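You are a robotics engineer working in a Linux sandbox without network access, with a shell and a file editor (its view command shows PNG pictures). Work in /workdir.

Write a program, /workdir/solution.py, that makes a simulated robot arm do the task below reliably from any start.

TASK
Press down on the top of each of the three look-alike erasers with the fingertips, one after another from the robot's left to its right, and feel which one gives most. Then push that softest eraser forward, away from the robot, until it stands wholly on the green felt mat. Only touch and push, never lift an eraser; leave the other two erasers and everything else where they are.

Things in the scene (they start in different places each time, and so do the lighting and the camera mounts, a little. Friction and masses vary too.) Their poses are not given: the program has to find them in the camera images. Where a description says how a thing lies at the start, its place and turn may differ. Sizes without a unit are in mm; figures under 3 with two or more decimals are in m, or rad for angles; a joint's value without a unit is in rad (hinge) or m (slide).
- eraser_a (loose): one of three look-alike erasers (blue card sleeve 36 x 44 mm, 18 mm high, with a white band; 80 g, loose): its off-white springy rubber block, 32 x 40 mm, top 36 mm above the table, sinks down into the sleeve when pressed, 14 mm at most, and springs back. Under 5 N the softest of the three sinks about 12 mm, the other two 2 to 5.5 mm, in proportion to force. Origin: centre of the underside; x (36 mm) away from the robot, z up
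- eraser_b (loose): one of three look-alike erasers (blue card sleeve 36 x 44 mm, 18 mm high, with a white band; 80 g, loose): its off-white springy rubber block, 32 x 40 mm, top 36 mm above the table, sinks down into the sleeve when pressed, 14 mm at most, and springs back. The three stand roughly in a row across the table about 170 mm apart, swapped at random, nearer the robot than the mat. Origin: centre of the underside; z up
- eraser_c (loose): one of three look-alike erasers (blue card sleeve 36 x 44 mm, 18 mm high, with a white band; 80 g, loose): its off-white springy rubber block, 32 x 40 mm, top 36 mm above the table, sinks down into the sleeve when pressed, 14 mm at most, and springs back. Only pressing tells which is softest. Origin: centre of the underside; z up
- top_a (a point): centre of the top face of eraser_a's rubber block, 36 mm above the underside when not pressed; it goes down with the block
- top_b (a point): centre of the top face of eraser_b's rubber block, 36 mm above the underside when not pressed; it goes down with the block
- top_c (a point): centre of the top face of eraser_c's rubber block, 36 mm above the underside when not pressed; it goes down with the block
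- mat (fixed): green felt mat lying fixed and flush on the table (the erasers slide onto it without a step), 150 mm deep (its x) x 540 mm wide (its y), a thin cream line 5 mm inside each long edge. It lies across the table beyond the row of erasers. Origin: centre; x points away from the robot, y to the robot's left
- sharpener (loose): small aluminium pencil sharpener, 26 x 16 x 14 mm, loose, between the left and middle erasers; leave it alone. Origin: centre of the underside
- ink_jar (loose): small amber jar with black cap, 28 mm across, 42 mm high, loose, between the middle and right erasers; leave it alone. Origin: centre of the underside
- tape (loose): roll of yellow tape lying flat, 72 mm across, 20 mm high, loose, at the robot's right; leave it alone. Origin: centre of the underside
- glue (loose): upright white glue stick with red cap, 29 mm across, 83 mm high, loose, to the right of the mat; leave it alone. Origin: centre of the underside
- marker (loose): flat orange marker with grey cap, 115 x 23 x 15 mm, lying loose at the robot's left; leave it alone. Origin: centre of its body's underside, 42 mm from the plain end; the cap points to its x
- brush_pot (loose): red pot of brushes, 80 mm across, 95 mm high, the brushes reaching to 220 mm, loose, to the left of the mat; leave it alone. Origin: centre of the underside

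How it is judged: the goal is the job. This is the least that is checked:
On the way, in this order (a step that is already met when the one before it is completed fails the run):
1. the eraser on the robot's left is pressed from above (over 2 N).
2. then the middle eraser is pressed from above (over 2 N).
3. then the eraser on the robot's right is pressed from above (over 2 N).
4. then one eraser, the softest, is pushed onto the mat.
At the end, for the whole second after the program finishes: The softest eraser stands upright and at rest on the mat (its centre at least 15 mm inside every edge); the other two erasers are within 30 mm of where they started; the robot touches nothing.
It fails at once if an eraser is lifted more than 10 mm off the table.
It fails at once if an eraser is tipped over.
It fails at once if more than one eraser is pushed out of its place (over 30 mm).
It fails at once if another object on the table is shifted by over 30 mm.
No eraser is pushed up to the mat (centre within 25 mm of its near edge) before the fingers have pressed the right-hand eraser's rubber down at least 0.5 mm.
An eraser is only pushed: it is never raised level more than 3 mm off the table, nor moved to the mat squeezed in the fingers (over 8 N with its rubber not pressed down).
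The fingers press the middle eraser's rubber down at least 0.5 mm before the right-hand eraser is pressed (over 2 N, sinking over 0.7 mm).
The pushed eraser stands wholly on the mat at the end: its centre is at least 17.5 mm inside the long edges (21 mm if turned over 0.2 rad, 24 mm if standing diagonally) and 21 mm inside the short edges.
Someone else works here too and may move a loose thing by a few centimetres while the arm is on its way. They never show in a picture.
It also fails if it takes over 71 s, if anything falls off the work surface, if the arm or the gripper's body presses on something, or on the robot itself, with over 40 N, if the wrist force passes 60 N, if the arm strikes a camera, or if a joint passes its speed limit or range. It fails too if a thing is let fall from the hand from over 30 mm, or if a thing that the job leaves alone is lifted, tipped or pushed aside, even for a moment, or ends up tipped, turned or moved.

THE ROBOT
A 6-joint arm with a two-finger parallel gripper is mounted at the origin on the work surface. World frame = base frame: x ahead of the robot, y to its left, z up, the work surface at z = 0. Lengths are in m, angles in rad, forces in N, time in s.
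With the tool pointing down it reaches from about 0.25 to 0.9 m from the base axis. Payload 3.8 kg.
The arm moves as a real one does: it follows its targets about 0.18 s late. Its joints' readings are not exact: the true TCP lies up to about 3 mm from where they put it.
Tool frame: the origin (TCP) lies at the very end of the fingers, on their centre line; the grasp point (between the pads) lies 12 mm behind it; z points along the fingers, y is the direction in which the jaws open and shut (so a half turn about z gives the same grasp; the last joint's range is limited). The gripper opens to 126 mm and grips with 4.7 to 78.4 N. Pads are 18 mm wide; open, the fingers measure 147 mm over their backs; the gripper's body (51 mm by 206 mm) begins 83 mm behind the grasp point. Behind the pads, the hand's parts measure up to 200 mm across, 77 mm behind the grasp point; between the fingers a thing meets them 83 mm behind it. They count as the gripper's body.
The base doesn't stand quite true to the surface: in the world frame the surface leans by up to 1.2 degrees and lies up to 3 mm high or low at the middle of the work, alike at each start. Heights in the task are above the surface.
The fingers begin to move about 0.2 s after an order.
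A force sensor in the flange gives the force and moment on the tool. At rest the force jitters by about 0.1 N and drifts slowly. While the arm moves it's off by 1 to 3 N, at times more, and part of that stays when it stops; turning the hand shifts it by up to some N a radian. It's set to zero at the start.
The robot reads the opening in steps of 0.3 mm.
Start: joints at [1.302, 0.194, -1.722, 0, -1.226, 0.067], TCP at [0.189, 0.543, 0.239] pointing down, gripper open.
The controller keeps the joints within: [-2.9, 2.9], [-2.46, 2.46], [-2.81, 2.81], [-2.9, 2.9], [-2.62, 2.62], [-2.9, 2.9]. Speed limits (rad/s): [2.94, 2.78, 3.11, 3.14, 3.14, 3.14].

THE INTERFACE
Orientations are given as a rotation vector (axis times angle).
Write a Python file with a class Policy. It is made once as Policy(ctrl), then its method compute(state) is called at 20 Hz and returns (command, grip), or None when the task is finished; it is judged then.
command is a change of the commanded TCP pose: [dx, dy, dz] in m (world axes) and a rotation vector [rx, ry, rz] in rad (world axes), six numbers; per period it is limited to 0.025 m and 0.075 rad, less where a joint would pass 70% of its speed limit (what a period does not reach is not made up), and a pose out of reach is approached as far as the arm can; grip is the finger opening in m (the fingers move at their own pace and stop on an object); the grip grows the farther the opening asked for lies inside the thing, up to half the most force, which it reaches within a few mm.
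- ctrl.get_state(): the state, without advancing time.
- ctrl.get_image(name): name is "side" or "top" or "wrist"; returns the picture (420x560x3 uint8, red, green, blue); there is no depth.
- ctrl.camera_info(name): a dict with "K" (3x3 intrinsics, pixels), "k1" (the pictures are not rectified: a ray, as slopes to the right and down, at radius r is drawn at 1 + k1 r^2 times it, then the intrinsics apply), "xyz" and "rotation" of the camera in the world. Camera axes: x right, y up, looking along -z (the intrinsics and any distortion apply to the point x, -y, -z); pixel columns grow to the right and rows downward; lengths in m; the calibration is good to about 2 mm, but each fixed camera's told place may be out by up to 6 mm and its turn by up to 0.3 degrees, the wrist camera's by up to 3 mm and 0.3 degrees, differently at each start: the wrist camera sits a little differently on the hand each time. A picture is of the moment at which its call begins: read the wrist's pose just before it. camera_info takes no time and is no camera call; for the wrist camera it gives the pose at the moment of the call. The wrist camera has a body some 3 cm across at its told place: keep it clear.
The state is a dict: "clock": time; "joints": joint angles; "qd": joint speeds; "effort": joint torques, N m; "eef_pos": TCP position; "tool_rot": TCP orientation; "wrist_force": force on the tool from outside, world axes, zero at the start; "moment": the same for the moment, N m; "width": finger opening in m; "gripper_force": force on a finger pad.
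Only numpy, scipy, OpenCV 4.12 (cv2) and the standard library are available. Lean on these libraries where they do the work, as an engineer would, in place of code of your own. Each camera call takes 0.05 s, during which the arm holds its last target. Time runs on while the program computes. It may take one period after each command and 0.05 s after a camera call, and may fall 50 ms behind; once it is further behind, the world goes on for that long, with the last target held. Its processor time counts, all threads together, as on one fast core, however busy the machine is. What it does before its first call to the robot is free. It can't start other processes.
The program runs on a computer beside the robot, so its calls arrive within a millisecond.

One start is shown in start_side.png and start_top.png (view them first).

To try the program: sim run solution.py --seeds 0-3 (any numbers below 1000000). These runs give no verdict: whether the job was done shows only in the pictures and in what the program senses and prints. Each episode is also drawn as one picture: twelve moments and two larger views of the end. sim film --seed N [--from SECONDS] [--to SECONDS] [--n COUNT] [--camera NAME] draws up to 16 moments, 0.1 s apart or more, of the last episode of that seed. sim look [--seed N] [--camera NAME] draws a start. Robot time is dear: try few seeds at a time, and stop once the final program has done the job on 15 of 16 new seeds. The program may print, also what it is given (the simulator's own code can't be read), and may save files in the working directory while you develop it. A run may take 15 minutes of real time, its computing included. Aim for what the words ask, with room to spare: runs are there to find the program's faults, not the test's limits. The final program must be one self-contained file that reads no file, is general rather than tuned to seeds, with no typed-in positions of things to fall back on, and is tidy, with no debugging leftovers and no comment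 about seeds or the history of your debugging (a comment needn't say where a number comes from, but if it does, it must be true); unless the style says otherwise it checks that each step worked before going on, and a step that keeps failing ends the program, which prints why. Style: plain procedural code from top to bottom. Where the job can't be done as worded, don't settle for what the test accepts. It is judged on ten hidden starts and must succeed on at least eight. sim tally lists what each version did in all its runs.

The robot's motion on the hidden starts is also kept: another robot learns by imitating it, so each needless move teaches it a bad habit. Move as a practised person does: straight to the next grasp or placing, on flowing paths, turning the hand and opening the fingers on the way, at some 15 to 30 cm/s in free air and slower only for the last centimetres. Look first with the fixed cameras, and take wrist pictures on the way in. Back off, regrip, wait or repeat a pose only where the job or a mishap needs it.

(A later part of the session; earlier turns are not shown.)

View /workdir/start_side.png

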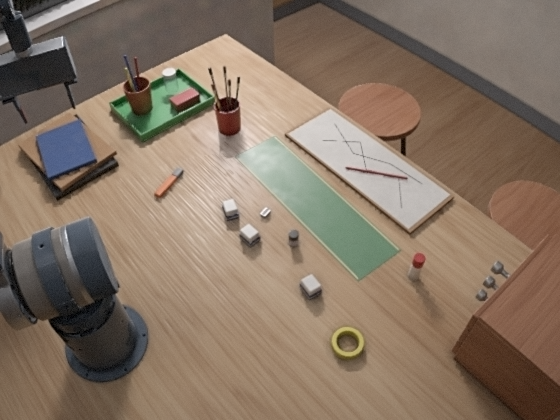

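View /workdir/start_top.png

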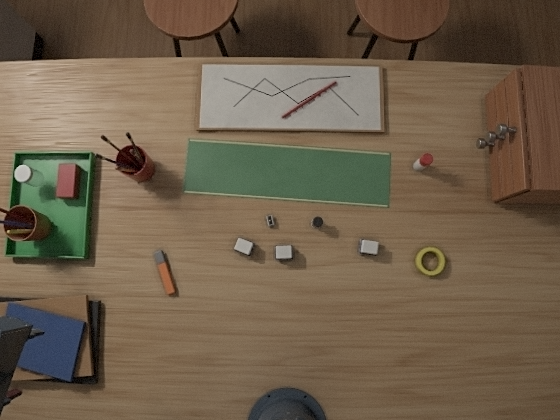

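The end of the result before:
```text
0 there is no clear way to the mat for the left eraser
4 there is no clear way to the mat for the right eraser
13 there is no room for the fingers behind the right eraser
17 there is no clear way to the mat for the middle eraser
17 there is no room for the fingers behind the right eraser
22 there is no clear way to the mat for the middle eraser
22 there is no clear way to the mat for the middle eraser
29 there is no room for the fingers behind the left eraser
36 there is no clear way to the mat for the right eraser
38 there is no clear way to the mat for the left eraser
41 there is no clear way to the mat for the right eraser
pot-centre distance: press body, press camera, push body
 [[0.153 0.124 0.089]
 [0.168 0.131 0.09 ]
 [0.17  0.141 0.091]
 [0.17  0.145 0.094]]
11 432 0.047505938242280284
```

```bash
cd /workdir; cat solution.py devtail.py > devf.py; cat >> devf.py <<'E'
_hop, _fe, _n = hop, find_erasers, dict(hop=0, blind=False, push=0)
def find_erasers(v, g, z): return [] if _n['blind'] else _fe(v, g, z)
def hop(arm, scene, e, goal, *a):
    _n['hop'] += 1
    g = goal
    if _n['hop'] == 1: g = lambda: goal() + [-.045, 0, 0, 0]      # miss the first press
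    t0 = arm.state['clock']
    for c in _hop(arm, scene, e, g, *a):
        _n['blind'] = _n['hop'] == 4 and arm.state['clock'] - t0 < 1.9   # blind on one approach
        if _n['blind'] and e.seen_at > 0: e.seen_at = -1
        yield c
    _n['blind'] = False
_fo = follow
def follow(arm, scene, mk, watch=lambda: None):
    if watch.__name__ == 'trouble':
        _n['push'] += 1
        if _n['push'] == 1:
            t0 = arm.state['clock']
            return (yield from _fo(arm, scene, mk, lambda: watch() or ('injected' if arm.state['clock'] - t0 > 1.3 else None)))
    return (yield from _fo(arm, scene, mk, watch))
E
sim run devf.py --seeds 5; sed -i 's/T=18)/T=max(18,int(t[-1])+1))/' an.py; python3 an.py 7 | cut -c1-900; cat solution.py
```

View /workdir/m.png

```text
seed 5: ran (22.7 s)
  peaks (forces smoothed over 0.04 s; joint_speed as a share of its limit): {'wrist_N': 10.05, 'joint_speed': 0.24}
  printed:
    left eraser: gives 12.6 mm under 5 N
    middle eraser: gives 2.7 mm under 5 N
    right eraser: gives 4.2 mm under 5 N
    push: injected
    the left eraser is the softest and stands with its centre 68 mm inside the mat
    log 7 end 21.35
seed 5 drawn, picture: /workdir/pics/film_12_5.png
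1 run
run 7 max dt 0.1 n late 0
  spring xy [455.3 189.6] top 37.3 k 0.40 depth 11.8 n 32
  spring xy [440.6  -5.2] top 39.0 k 1.82 depth 5.0 n 25
  spring xy [ 507.5 -158.8] top 40.9 k 1.18 depth 6.0 n 26
  e 0 0.8:(455,192,-0.15) 1.1:(454,191,-0.14) 1.4:(454,190,-0.15) 1.8:(454,190,-0.14) 2.0:(455,189,-0.13) 4.3:(455,189,-0.13) 4.7:(455,189,-0.13) 5.0:(455,189,-0.13) 6.9:(454,188,-0.14) 7.3:(456,189,-0.13) 7.7:(456,188,-0.15) 8.0:(456,187,-0.14) 15.8:(456,185,-0.12) 16.1:(456,186,-0.14) 16.4:(456,187,-0.13) 16.7:(456,187,-0.14) 17.0:(455,187,-0.13) 17.3:(482,187,-0.10) 17.6:(513,184,-0.07) 17.9:(514,184,-0.07) 18.2:(514,184,-0.07) 18.4:(514,184,-0.07) 18.7:(514,184,-0.07) 19.0:(514,184,-0.07) 19.3:(513,184,-0.07) 19.6:(544,182,-0.06) 19.9:(576,180,-0.05) 20.2:(609,178,-0.05) 20.5:(642,177,-0.06) 20.8:(654,176,-0.05) 21.1:(655,176,-0.05) 21.4:(655,176,-0.05)
  e 1 1.8:(441,-4,-0.32) 2.0:(441,-5,-0.32) 4.7:(441,-6,-0.29) 8.0:(440,-6,-0.27) 8.2:(440,-6,-0.28) 9.8:(440,-6,-0.28) 12.2:(439,-8,-0.28) 15.6:(440,-7,-0.30) 15.8:(441,-5,-0.29) 16.1:(440,-6,-0.31) 16.4:(440,-6,-0.29) 18.2:(440,-6,-0.29) 18.4:(440,-6,-0.28) 18.7:(440,-7,-0.30)
  e 2 8.0:(508,-159,0.44) 8.2:(507,-159,0.41) 9.8:(508,-159,0.40) 12.2:(507,-159,0.39) 12.5:(506,-159,0.39) 14.2:(507,-160,0.39) 14.7:(506,-159,0.39) 14.9:(505,-159,0.39) 15.2:(506,-158,0.39) 15.6:(506,-157,0.40)
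  plan [0.456, 0.186, -0.135] [0.648, 0.178, -0.044]
  plan [0.514, 0.184, -0.071] [0.652, 0.178, -0.044]
  rel 15.8:z102(3,81,-0.02) 16.1:z85(26,13,-0.01) 16.4:z57(35,0,-0.01) 16.7:z25(37,1,-0.01) 17.0:z9(36,1,-0.00) 17.3:z12(31,-1,-0.01) 17.6:z12(31,-1,-0.01) 17.9:z28(36,2,-0.01) 18.2:z65(38,2,-0.01) 18.4:z73(36,-1,-0.01) 18.7:z53(36,-2,-0.00) 19.0:z22(37,-1,-0.00) 19.3:z9(33,-2,-0.00) 19.6:z12(31,-2,-0.01) 19.9:z11(31,-2,-0.00) 20.2:z11(31,-2,-0.00) 20.5:z11(31,-2,-0.01) 20.8:z11(31,-2,-0.01) 21.1:z27(39,1,-0.01) 21.4:z66(38,-1,-0.01)
"""Press three erasers from left to right, then push the softest onto the mat.

The top camera gives the layout; wrist pictures taken on the way keep it up to
date. A flat pose is (x, y, yaw) and a hand pose is (x, y, z, yaw), with the tool
pointing down and the wrist camera on the side that yaw points to.
"""
from types import SimpleNamespace

import cv2
import numpy as np
from scipy.optimize import least_squares, linear_sum_assignment
from scipy.spatial.transform import Rotation

# Sizes of things, m.
SLEEVE_HALF, SLEEVE_TOP = np.array([0.018, 0.022]), 0.018
RUBBER_HALF, RUBBER_TOP = np.array([0.016, 0.020]), 0.036
MAT_HALF = np.array([0.075, 0.270])
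JAR_TOP, JAR_RADIUS = 0.042, 0.014
POT_TOP, BRUSH_RADIUS = 0.095, 0.055
FINGER_HALF = 0.009
HAND_HALF = np.array([0.026, 0.103])
BODY_ROW = 280                  # the gripper's body fills a wrist picture below this row

# Motion.
PERIOD = 0.05
STEP_LIMIT = np.array([0.025, 0.025, 0.025, 0.075])
FREE_SPEED, TURN_SPEED, ACCELERATION = 0.27, 0.9, 0.7
TRAVEL_HEIGHT = 0.052           # the fingertips move sideways only above this
STEPS_PER_PICTURE = 5
TRIES = 3

# Pressing.
PRESS_OPENING, PRESS_SPEED, PRESS_FORCE = 0.002, 0.02, 3.0
RELEASE_SPEED, RELEASE_LEAN = 0.04, 0.0045
CLEARLY_SOFTER = 1.4            # least ratio of the two lowest stiffnesses

# Pushing, with the fingertips apart so that they hold the eraser's heading.
PUSH_OPENING, PUSH_HEIGHT = 0.018, 0.009
LANDING_SPEED, TOUCH_SPEED, PUSH_SPEED = 0.1, 0.05, 0.11
PUSH_OFFSET = SLEEVE_HALF[0] + FINGER_HALF
LANDING_GAP, TIGHT_GAP = 0.011, 0.007
TURN_RADIUS = 0.07
SIDESLIPS = (0.25, 0.5)         # angle between course and heading: usual, and in a tight spot
GOAL_DEPTH = 0.060              # of the eraser's centre inside the mat's near edge
LEAST_INSET = 0.036             # half the sleeve's diagonal and a margin
GOOD_ROOM = 0.02                # to pass other things by, where possible
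BUMP_FORCE = 8.0

# Map of the table: rows along x, columns along y.
CELL, MAP_ORIGIN, MAP_SHAPE = 0.002, np.array([0.15, -0.55]), (375, 550)


class Failure(Exception):
    """A step could not be done; the text says why."""


# ---------------------------------------------------------------- geometry

def to_world(pose, points):
    """Points (n, 2) given in the frame of flat poses (..., 3), as (..., n, 2)."""
    x, y, yaw = np.moveaxis(np.asarray(pose), -1, 0)[..., None]
    u, v = np.asarray(points).T
    cos, sin = np.cos(yaw), np.sin(yaw)
    return np.stack([x + cos * u - sin * v, y + sin * u + cos * v], axis=-1)


def to_local(pose, points):
    """World points (..., 2) in the frame of one flat pose."""
    cos, sin = np.cos(pose[2]), np.sin(pose[2])
    return (points - pose[:2]) @ np.array([[cos, -sin], [sin, cos]])


def corners(half):
    return np.array([[1, 1], [1, -1], [-1, -1], [-1, 1]]) * half


def box_distance(points, half):
    """Signed distance of points from a centred rectangle, negative inside."""
    beyond = np.abs(points) - half
    u, v = beyond[..., 0], beyond[..., 1]
    return np.hypot(np.maximum(u, 0), np.maximum(v, 0)) + np.minimum(np.maximum(u, v), 0)


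def hand_pose(state):
    forward = Rotation.from_rotvec(state["tool_rot"]).apply([1, 0, 0])
    return np.r_[state["eef_pos"], np.arctan2(forward[1], forward[0])]


def to_cells(points):
    """World points as map (column, row)."""
    return np.rint((points - MAP_ORIGIN) / CELL).astype(np.int32)[..., ::-1].copy()


# ---------------------------------------------------------------- pictures

def take_picture(ctrl, name):
    state, info = ctrl.get_state(), ctrl.camera_info(name)
    image = ctrl.get_image(name)
    axes = Rotation.from_rotvec(info["rotation"]).as_matrix() * [1, -1, -1]
    view = SimpleNamespace(K=info["K"], distortion=np.array([info["k1"], 0, 0, 0]),
                           xyz=np.asarray(info["xyz"]), axes=axes, clock=state["clock"])
    view.pixel = view.xyz[2] / view.K[0, 0]                 # its size on the table
    red, green, blue = cv2.split(cv2.GaussianBlur(image.astype(np.float32) + 4, (0, 0), 0.8))
    # Colour ratios hardly change in shadow. Both are taken relative to the wood.
    warmth = (red - blue) / (red + blue)
    greenness = (2 * green - red - blue) / (2 * green + red + blue)
    wood = warmth[::4, ::4] > 0.1
    wood_warmth, wood_greenness = 0.2, 0.0
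    if wood.mean() > 0.05:
        wood_warmth = float(np.median(warmth[::4, ::4][wood]))
        wood_greenness = float(np.median(greenness[::4, ::4][wood]))
    view.warmth = warmth / wood_warmth                      # wood 1, mat and grey 0
    view.greenness = (greenness - wood_greenness) / 0.11    # mat 1, wood and grey 0
    view.brightness = green / float(np.median(green[:BODY_ROW:4, ::4]))
    view.open = np.ones(image.shape[:2], np.uint8)          # 0 where the hand is in the way
    if name == "wrist":
        x, y, z, yaw = hand_pose(state)
        gap = state["width"] / 2
        blank_out(view, view.open, (x, y, yaw),
                  ([0.011, gap + 0.011], z), ([0.016, gap + 0.019], z + 0.085))
        view.open[BODY_ROW:] = 0
    return view


def on_plane(view, pixels, z):
    """Where the pixels' rays meet the level z, or each of the levels z (k, 1, 1)."""
    pixels = np.asarray(pixels, float).reshape(-1, 1, 2)
    slopes = cv2.undistortPoints(pixels, view.K, view.distortion).reshape(-1, 2)
    rays = np.c_[slopes, np.ones(len(slopes))] @ view.axes.T
    return view.xyz[:2] + rays[:, :2] / rays[:, 2:] * (z - view.xyz[2])


def blank_out(view, mask, pose, *slices):
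    """Clear in the mask the convex solid through level slices (half sizes, z)."""
    points = np.vstack([np.c_[to_world(pose, corners(half)), np.full(4, z)] for half, z in slices])
    points = (points - view.xyz) @ view.axes
    if np.all(np.hypot(points[:, 0], points[:, 1]) < 2 * points[:, 2]):
        pixels = cv2.projectPoints(points, np.zeros(3), np.zeros(3), view.K, view.distortion)[0]
        cv2.fillConvexPoly(mask, cv2.convexHull(np.rint(pixels).astype(np.int32)), 0)


def outlines(mask, mode=cv2.RETR_EXTERNAL):
    found = cv2.findContours(mask.astype(np.uint8), mode, cv2.CHAIN_APPROX_NONE)[0]
    return [outline[:, 0] for outline in found if len(outline) >= 10]


def disc(size):
    return cv2.getStructuringElement(cv2.MORPH_ELLIPSE, (size, size))


def area(points):
    return cv2.contourArea(points.astype(np.float32))


def grey_things(view):
    """Mask of what is grey or blue against the wood or the mat."""
    tint = np.where(view.open, view.warmth + view.greenness, 1).astype(np.float32)
    size = int(0.08 / view.pixel / 4) | 1
    coarse = cv2.resize(np.minimum(tint, 1), None, fx=0.25, fy=0.25, interpolation=cv2.INTER_AREA)
    coarse = cv2.morphologyEx(coarse, cv2.MORPH_CLOSE, np.ones((size, size), np.uint8))
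    background = cv2.resize(coarse, tint.shape[::-1])
    contrast = cv2.morphologyEx(tint, cv2.MORPH_GRADIENT, np.ones((5, 5), np.uint8))
    # Glare is grey too, but fades out without an edge.
    sharp = [outline for outline in outlines(tint < 0.65 * background)
             if np.mean(contrast[outline[:, 1], outline[:, 0]]) > 0.22]
    return cv2.drawContours(np.zeros_like(view.open), sharp, -1, 1, cv2.FILLED)


def fit_eraser(view, outline, ground):
    """The pose at which an eraser's silhouette matches the outline, or None."""
    flat = on_plane(view, outline, ground + 0.024)
    if not 600e-6 < area(flat) < 4500e-6:
        return None
    stride = max(1, len(outline) // 60)
    spacing = np.linalg.norm(flat[::stride] - np.roll(flat[::stride], 1, axis=0), axis=1)
    unhidden = cv2.erode(view.open, np.ones((5, 5), np.uint8), borderValue=0)
    outline = outline[::stride]
    real = unhidden[outline[:, 1], outline[:, 0]] > 0
    if real.sum() < 20:
        return None
    levels = np.linspace(0, RUBBER_TOP, 13)[:, None, None]
    halves = np.where(levels > SLEEVE_TOP + 1e-6, RUBBER_HALF, SLEEVE_HALF)
    points = on_plane(view, outline[real], ground + levels)
    tolerance = 0.001 + 0.9 * view.pixel
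    halves = halves - 0.8 * (view.pixel - 0.0008)       # coarse pixels lose the dark sleeve

    def misfit(pose):
        return box_distance(to_local(pose, points), halves).min(axis=0) / tolerance

    # Where the hand or the picture's border cuts the outline, the centre lies towards the cut.
    centres = [flat.mean(axis=0)]
    if not real.all():
        cut = flat[::stride][~real].mean(axis=0) - centres[0]
        centres += [centres[0] + cut / np.linalg.norm(cut) * way for way in (0.005, 0.010)]
    guesses = [np.r_[centre, yaw] for centre in centres for yaw in np.linspace(-0.75, 0.75, 7)]
    guess = min(guesses, key=lambda pose: np.abs(misfit(pose)).sum())
    fit = least_squares(misfit, guess, loss="cauchy", x_scale=[0.01, 0.01, 0.4],
                        ftol=1e-3, max_nfev=15)
    matches = np.abs(fit.fun) < 1
    length = spacing[real][matches].sum()
    whole = length > 0.1 and np.mean(fit.fun < -1.3) < 0.12     # perhaps joined to a neighbour
    part = length > 0.08 and matches.mean() > 0.9
    return fit.x if whole or part else None


def find_erasers(view, grey, ground):
    poses = [fit_eraser(view, outline, ground) for outline in outlines(grey)]
    return [pose for pose in poses if pose is not None]


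def find_mat(view):
    green = ((view.greenness > 0.45) & (view.warmth < 0.7)).astype(np.uint8)
    for outline in outlines(cv2.morphologyEx(green, cv2.MORPH_CLOSE, np.ones((5, 5), np.uint8))):
        centre, size, angle = cv2.minAreaRect(on_plane(view, outline, 0).astype(np.float32))
        if np.allclose(sorted(size), 2 * MAT_HALF, atol=0.025):
            return np.r_[centre, (np.radians(angle) + np.pi / 4) % (np.pi / 2) - np.pi / 4]
    return None


def find_pot(view, mat):
    """Centre of the brush pot: the big red thing nearest to the mat's left end."""
    red = cv2.morphologyEx((view.greenness < -0.35).astype(np.uint8), cv2.MORPH_CLOSE,
                           np.ones((7, 7), np.uint8))
    red = cv2.morphologyEx(red, cv2.MORPH_OPEN, np.ones((13, 13), np.uint8))
    shapes = [on_plane(view, outline, POT_TOP / 2) for outline in outlines(red)]
    centres = [shape.mean(axis=0) for shape in shapes if area(shape) > 2500e-6]
    left_end = to_world(mat, [[0, MAT_HALF[1]]])[0]
    near = [centre for centre in centres if np.linalg.norm(centre - left_end) < 0.28]
    return min(near, key=lambda centre: np.linalg.norm(centre - left_end), default=None)


def update_map(scene, view, grey):
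    """Redraw the things other than erasers in the part of the map that is in view."""
    seen = view.open.copy()
    for eraser in scene.erasers:
        doubt = 0.003 + 2 * view.pixel if eraser.seen_at == view.clock else 0.035
        blank_out(view, seen, eraser.pose, (SLEEVE_HALF + doubt, scene.ground),
                  (SLEEVE_HALF + doubt, scene.ground + RUBBER_TOP))
    red = view.greenness < -0.4
    yellow = (view.greenness > 0.25) & (view.warmth > 1.15)
    things = (grey | red | yellow) & seen

    # The jar's glass looks like the wood, so the jar is drawn beneath its black cap.
    size = int(0.011 / view.pixel)
    black = cv2.morphologyEx(things & grey & (view.brightness < 0.6), cv2.MORPH_OPEN, disc(size))
    jars = []
    for cap in outlines(black):
        rim = on_plane(view, cap, scene.ground + JAR_TOP)
        centre, radius = cv2.minEnclosingCircle(rim.astype(np.float32))
        if 0.011 - 2 * view.pixel < radius < JAR_RADIUS + 0.002 and area(rim) > 2.2 * radius ** 2:
            jars.append(np.array(centre))
            cv2.fillPoly(things, [cap], 0)
            cv2.polylines(things, [cap], True, 0, 5)

    speck = np.ones((3, 3), np.uint8)
    things = cv2.dilate(cv2.morphologyEx(things, cv2.MORPH_OPEN, speck), speck)
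    for shapes, value in ((outlines(seen, cv2.RETR_LIST), 0), (outlines(things), 1)):
        shapes = [to_cells(on_plane(view, shape[::2], scene.ground)) for shape in shapes]
        cv2.fillPoly(scene.map, shapes, value)
    for centre in jars:
        cv2.circle(scene.map, to_cells(centre).tolist(), round(JAR_RADIUS / CELL), 1, cv2.FILLED)


def survey(ctrl):
    """The mat, the erasers from left to right and the clutter, from the top camera."""
    for _ in range(TRIES):
        view = take_picture(ctrl, "top")
        mat = find_mat(view)
        if mat is None:
            problem = "the top camera does not show the mat"
            continue
        grey = grey_things(view)
        row = to_world(mat, [[-0.24, 0]])[0]
        poses = [pose for pose in find_erasers(view, grey, 0.0)
                 if np.all(np.abs(pose[:2] - row) < [0.21, MAT_HALF[1] + 0.09])]
        if len(poses) != 3:
            problem = f"the top camera shows {len(poses)} erasers in front of the mat, not 3"
< truncated lines 299-347 >
...points, np.r_[np.full(49, speed), end_speed]]


def follow(arm, scene, make_route, watch=lambda: None):
    """Run along a route, which is made anew after each wrist picture on the way.

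    watch() is called at each step. Returns its first complaint, or None at the route's end.
    """
    def point(route, index):
        return np.array([np.interp(index, np.arange(len(route)), column) for column in route.T[:4]])

    route, index, steps = make_route(), 0.0, 0
    stray = arm.target - route[0, :4]       # left over when the route shifts; fades out
    while index < len(route) - 1 or np.linalg.norm(stray[:3]) > 0.001:
        # A picture holds the target for a period; the steps around it share that period.
        steps += 1
        phase = steps % STEPS_PER_PICTURE
        dt = PERIOD * (1.5 if phase == 0 or phase == STEPS_PER_PICTURE - 1 else 1)
        if phase == 0:
            glance(arm, scene)
            route = make_route()
            stray = arm.target - point(route, index)
        complaint = watch()
        if complaint:
            arm.speed = 0.0
            return complaint

        lengths = np.linalg.norm(np.diff(route[:, :3], axis=0), axis=1) + 1e-9
        along = np.r_[0, np.cumsum(lengths)]
        turn_limit = TURN_SPEED * lengths / (np.abs(np.diff(route[:, 3])) + 1e-12)
        limits = np.minimum(route[:, 4], np.r_[turn_limit, np.inf])
        here = np.interp(index, np.arange(len(route)), along)
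        to_go = np.maximum(along[int(index):] - here - arm.speed * dt / 2, 0)
        allowed = np.sqrt(limits[int(index):] ** 2 + 2 * ACCELERATION * to_go).min()
        off = np.linalg.norm(stray[:3])
        if off > 0.006 and along[-1] - here < 3 * off:
            allowed = min(allowed, max(0.02, arm.speed - 2 * ACCELERATION * dt))
        arm.speed = min(allowed, arm.speed + ACCELERATION * dt)
        index = np.interp(here + arm.speed * dt, along, np.arange(len(route)))
        stray = stray * (1 - dt * min(6.0, 0.1 / (off + 1e-9)))
        yield order(arm, point(route, index) + stray)
    return None


def hop(arm, scene, eraser, goal, end_speed, opening):
    """Fly to goal(), a hand pose at travel height that moves with the eraser."""
    def set_fingers():
        if arm.state["eef_pos"][2] > scene.ground + RUBBER_TOP + 0.002:
            arm.opening = opening

    for _ in range(TRIES):
        start = arm.target.copy()
        clear = np.r_[start[:2], max(start[2], scene.ground + TRAVEL_HEIGHT), start[3]]
        rise = leg(start, clear, FREE_SPEED)
        yield from follow(arm, scene, lambda: np.vstack([rise, arc(clear, goal(), end_speed)]),
                          set_fingers)
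        if arm.state["clock"] - eraser.seen_at < 1.5:
            return
        # Not seen on the way in: look from higher up and farther back.
        lookout = arc(arm.target, arm.target + [-0.04, 0, 0.06, 0], 0.03)
        yield from follow(arm, scene, lambda: lookout)
    raise Failure(f"the wrist camera does not show the {eraser.name} eraser")


# ---------------------------------------------------------------- pressing

def fit_spring(heights, forces):
    """Height of first contact and stiffness, with the sensor's offset left free."""
    fits = []
    for top in heights.min() + np.arange(0.001, 0.018, 0.00025):
        model = np.c_[np.ones(len(heights)), np.maximum(top - heights, 0)]
        offset, stiffness = np.linalg.lstsq(model, forces, rcond=None)[0]
        fits.append((np.sum((model @ [offset, stiffness] - forces) ** 2), top, stiffness))
    return min(fits)[1:]


def feel(arm, floor):
    """Sink until the fingertips bear a steady force; returns fit_spring(), or None."""
    heights, forces = [], []
    held = 0
    while held < 4 or np.mean(forces[-2:]) - np.median(forces[:-held]) < PRESS_FORCE:
        if held >= 4:
            held = 0
        if held or (forces and forces[-1] - np.median(forces) > PRESS_FORCE):
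            held += 1           # the lagging arm comes to rest on its target
        elif arm.target[2] < floor:
            return None
        yield order(arm, arm.target - [0, 0, 0 if held else PRESS_SPEED * PERIOD, 0])
        heights.append(arm.state["eef_pos"][2])
        forces.append(arm.state["wrist_force"][2])
    return fit_spring(np.array(heights), np.array(forces))


def release(arm, scene):
    """Let the rubber spring back.

    The elbow sticks for a moment when the arm turns back, which would drag the eraser
    towards the base; aiming a little outward makes the fingertips rise straight.
    """
    start = arm.target.copy()
    leaning = start + np.r_[RELEASE_LEAN * start[:2] / np.linalg.norm(start[:2]), 0.003, 0]
    free = np.r_[leaning[:2], max(leaning[2], scene.ground + RUBBER_TOP + 0.003), start[3]]
    route = np.vstack([leg(start, leaning, 1.5 * RELEASE_SPEED), leg(leaning, free, RELEASE_SPEED)])
    yield from follow(arm, scene, lambda: route)


def press(arm, scene, eraser):
    """Press one eraser and note its stiffness and the table's height beneath it."""
    def above():
        # On the left the hand stays turned outward, which keeps it off the brush pot.
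        x, y = eraser.pose[:2]
        return np.array([x, y, scene.ground + TRAVEL_HEIGHT, max(np.arctan2(y, x), 0.0)])

    for _ in range(TRIES):
        yield from hop(arm, scene, eraser, above, PRESS_SPEED, PRESS_OPENING)
        eraser.camera_error = eraser.pose[:2] - eraser.surveyed[:2]
        spring = yield from feel(arm, scene.ground + 0.012)
        arm.speed = 0.0
        if spring and abs(spring[0] - RUBBER_TOP - scene.ground) < 0.013 and 200 < spring[1] < 5000:
            scene.ground = eraser.ground = spring[0] - RUBBER_TOP
            eraser.stiffness = spring[1]
            print(f"{eraser.name} eraser: gives {5000 / eraser.stiffness:.1f} mm under 5 N")
            eraser.seen_at = arm.state["clock"]
            yield from release(arm, scene)
            return
    raise Failure(f"the fingertips did not feel the {eraser.name} eraser's rubber")


# ---------------------------------------------------------------- pushing

def inset(mat, points):
    """How far points lie inside the mat's nearest edge."""
    return -box_distance(to_local(mat, points), MAT_HALF)


def clearance_map(scene, pushed):
    """Distance from each cell to the nearest thing other than the pushed eraser."""
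    taken = scene.map.copy()
    cv2.fillConvexPoly(taken, to_cells(to_world(pushed.pose, corners(SLEEVE_HALF + 0.004))), 0)
    taken = cv2.morphologyEx(taken, cv2.MORPH_OPEN, disc(5))
    for eraser in scene.erasers:
        if eraser is not pushed:
            cv2.fillConvexPoly(taken, to_cells(to_world(eraser.pose, corners(SLEEVE_HALF))), 1)
    return cv2.distanceTransform(1 - taken, cv2.DIST_L2, 5) * CELL


def clearance(distances, poses, tail=0.0):
    """Free room around the eraser at flat poses and the fingers, tail farther behind it."""
    front, side = SLEEVE_HALF
    back, fingers = -PUSH_OFFSET - FINGER_HALF - tail, PUSH_OPENING / 2 + 0.010
    rim = ([(front, y) for y in np.linspace(-side, side, 4)]
           + [(x, y) for x in (0, -front) for y in (-side, side)]
           + [(back, y) for y in np.linspace(-fingers, fingers, 4)])
    cells = to_cells(to_world(poses, rim))
    return distances[np.clip(cells[..., 1], 0, MAP_SHAPE[0] - 1),
                     np.clip(cells[..., 0], 0, MAP_SHAPE[1] - 1)].min(axis=-1)


def plan_push(scene, eraser):
    """The most direct push that keeps clear of everything.

    Returns the gap at which to come down and the eraser's flat poses along the way.
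    Each candidate steers for one heading over a first stretch and then for another,
    no more sharply than the eraser will follow the two fingertips.
    """
    distances = clearance_map(scene, eraser)
    gap = LANDING_GAP if clearance(distances, eraser.pose, LANDING_GAP) > 0.006 else TIGHT_GAP
    if clearance(distances, eraser.pose, gap) < CELL:
        raise Failure(f"there is no room for the fingers behind the {eraser.name} eraser")
    first, stretch, second, sideslip = (grid.ravel() for grid in np.meshgrid(
        scene.mat[2] + np.array([-1, -0.7, -0.45, -0.27, -0.12, 0, 0.12, 0.27, 0.45, 0.7, 1]),
        [0.035, 0.06, 0.1, 0.16], scene.mat[2] + np.linspace(-0.5, 0.5, 5), SIDESLIPS))
    step = 0.006
    tracks = [np.tile(eraser.pose, (len(first), 1))]
    for travelled in np.arange(0, 0.42, step):
        yaw = tracks[-1][:, 2]
        error = np.where(travelled < stretch, first, second) - yaw
        course = yaw + np.clip(error, -sideslip, sideslip)
        turn = np.clip(error / 0.035, -1 / TURN_RADIUS, 1 / TURN_RADIUS)
        tracks.append(tracks[-1] + step * np.c_[np.cos(course), np.sin(course), turn])
    tracks = np.stack(tracks, axis=1)

    # Each track ends, and then stands still, where it is deep enough on the mat.
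    there = to_local(scene.mat, tracks[..., :2])[..., 0] >= GOAL_DEPTH - MAT_HALF[0]
    last = np.where(there.any(axis=1), np.maximum(there.argmax(axis=1), 3), tracks.shape[1] - 1)
    count = np.arange(last.max() + 1)
    tracks = np.take_along_axis(tracks, np.minimum(count, last[:, None])[..., None], axis=1)

    room = clearance(distances, tracks)
    final_inset = inset(scene.mat, tracks[:, -1, :2])
    pot_room = np.full(len(tracks), np.inf)
    if scene.pot is not None:
        flank = to_world(tracks[:, ::3], corners(HAND_HALF)[[0, 3]] - [PUSH_OFFSET, 0])
        pot_room = np.linalg.norm(flank - scene.pot, axis=-1).min(axis=(1, 2)) - BRUSH_RADIUS
    tight = np.maximum(GOOD_ROOM - room, 0) * (count <= last[:, None])
    cost = (step * last + 0.03 * np.abs(np.diff(tracks[..., 2], axis=1)).sum(axis=1)
            + 0.2 * sideslip + 6 * tight.max(axis=1) + 0.3 * tight.sum(axis=1)
            + 5 * np.maximum(0.055 - final_inset, 0) + 4 * np.maximum(0.035 - pot_room, 0))
    cost[(room.min(axis=1) < CELL) | (final_inset < LEAST_INSET) | (pot_room < 0)] = np.inf
    best = np.argmin(cost)
    if np.isinf(cost[best]):
        raise Failure(f"there is no clear way to the mat for the {eraser.name} eraser")
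    return gap, tracks[best, :last[best] + 1]


def behind(pose, gap, z):
    """Hand pose with the fingers the given gap behind an eraser at the flat pose."""
    return np.r_[to_world(pose, [[-PUSH_OFFSET - gap, 0]])[0], z, pose[2]]


def push(arm, scene, eraser):
    """Come down behind the eraser, push it to the mat and draw back.

    Returns None if it ends on the mat, else what went wrong.
    """
    scene.ground = max(scene.ground, eraser.ground)
    yield from hop(arm, scene, eraser,
                   lambda: behind(eraser.pose, LANDING_GAP, scene.ground + TRAVEL_HEIGHT),
                   LANDING_SPEED, PUSH_OPENING)
    scene.ground = eraser.ground
    glance(arm, scene)          # sharper than the pictures taken at full speed
    if inset(scene.mat, eraser.pose[:2]) >= LEAST_INSET:
        return None
    gap, track = plan_push(scene, eraser)
    low = eraser.ground + PUSH_HEIGHT
    landing = behind(track[0], gap, low)
    touching = np.array([behind(pose, 0, low) for pose in track])
    route = np.vstack([leg(arm.target, landing, LANDING_SPEED), leg(landing, touching[0], TOUCH_SPEED),
                       np.c_[touching, np.r_[np.full(len(track) - 1, PUSH_SPEED), 0.02]]])
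    resting_force = arm.state["wrist_force"]
    checked_at = eraser.seen_at

    def trouble():
        nonlocal checked_at
        if np.linalg.norm(arm.state["wrist_force"] - resting_force) > BUMP_FORCE:
            return "the fingers ran into something"
        x, y, _, yaw = hand_pose(arm.state)
        carried = np.r_[to_world((x, y, yaw), [[PUSH_OFFSET, 0]])[0], yaw]
        moving = to_local(track[0], carried[:2])[0] > 0
        if eraser.seen_at > checked_at:
            checked_at = eraser.seen_at
            expected = carried if moving else track[0]
            if np.linalg.norm(eraser.pose[:2] - expected[:2]) > 0.010:
                return "the eraser is not in front of the fingers"
            nearest = np.linalg.norm(track[:, :2] - expected[:2], axis=1).argmin()
            if clearance(clearance_map(scene, eraser), track[nearest:]).min() == 0:
                return "something stands in the way"
        elif moving:
            eraser.pose = carried
        return None

    complaint = yield from follow(arm, scene, lambda: route, trouble)

    stop = arm.target.copy()
    free = np.r_[to_world(stop[[0, 1, 3]], [[-0.008, 0]])[0], stop[2] + 0.003, stop[3]]
    if np.linalg.norm(stop[:2] - landing[:2]) < 0.008:
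        free[:2] = stop[:2]
    above = np.r_[free[:2], eraser.ground + TRAVEL_HEIGHT + 0.02, free[3]]
    way_out = np.vstack([leg(stop, free, TOUCH_SPEED), leg(free, above, 0.2)])
    way_out[-1, 4] = 0.02
    arm.speed, released_at = 0.0, arm.state["clock"]
    yield from follow(arm, scene, lambda: way_out)
    glance(arm, scene)
    if eraser.seen_at < released_at + 0.2:
        return "the eraser was not seen after the push"
    if inset(scene.mat, eraser.pose[:2]) < LEAST_INSET - 0.003:
        return complaint or "the eraser is not wholly on the mat"
    return None


# ---------------------------------------------------------------- the job

def job(arm):
    scene = survey(arm.ctrl)

    for _ in range(2):
        for eraser in scene.erasers:
            yield from press(arm, scene, eraser)
        softest, next_softest, _ = sorted(scene.erasers, key=lambda eraser: eraser.stiffness)
        if next_softest.stiffness > CLEARLY_SOFTER * softest.stiffness:
            break
    else:
        raise Failure("no eraser is clearly the softest")

    # With the arm on the right the top camera sees whether the pot has been moved.
    pot = find_pot(take_picture(arm.ctrl, "top"), scene.mat)
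    scene.pot = scene.pot if pot is None else pot
    # The erasers, seen by both cameras, show by how much the top camera misplaces the mat.
    error = np.median([eraser.camera_error for eraser in scene.erasers], axis=0)
    scene.mat[:2] += np.clip(error, -0.012, 0.012)

    for _ in range(TRIES):
        complaint = yield from push(arm, scene, softest)
        if complaint is None:
            print(f"the {softest.name} eraser is the softest and stands with its centre "
                  f"{1000 * inset(scene.mat, softest.pose[:2]):.0f} mm inside the mat")
            return
        print(f"push: {complaint}")
    raise Failure(f"the {softest.name} eraser could not be pushed onto the mat")


class Policy:
    def __init__(self, ctrl):
        state = ctrl.get_state()
        self.arm = SimpleNamespace(ctrl=ctrl, state=state, target=hand_pose(state), speed=0.0,
                                   opening=PRESS_OPENING)
        self.commands = job(self.arm)

    def compute(self, state):
        self.arm.state = state
        try:
            return next(self.commands, None)
        except Failure as failure:
            print(f"stopped: {failure}")
            return None
```

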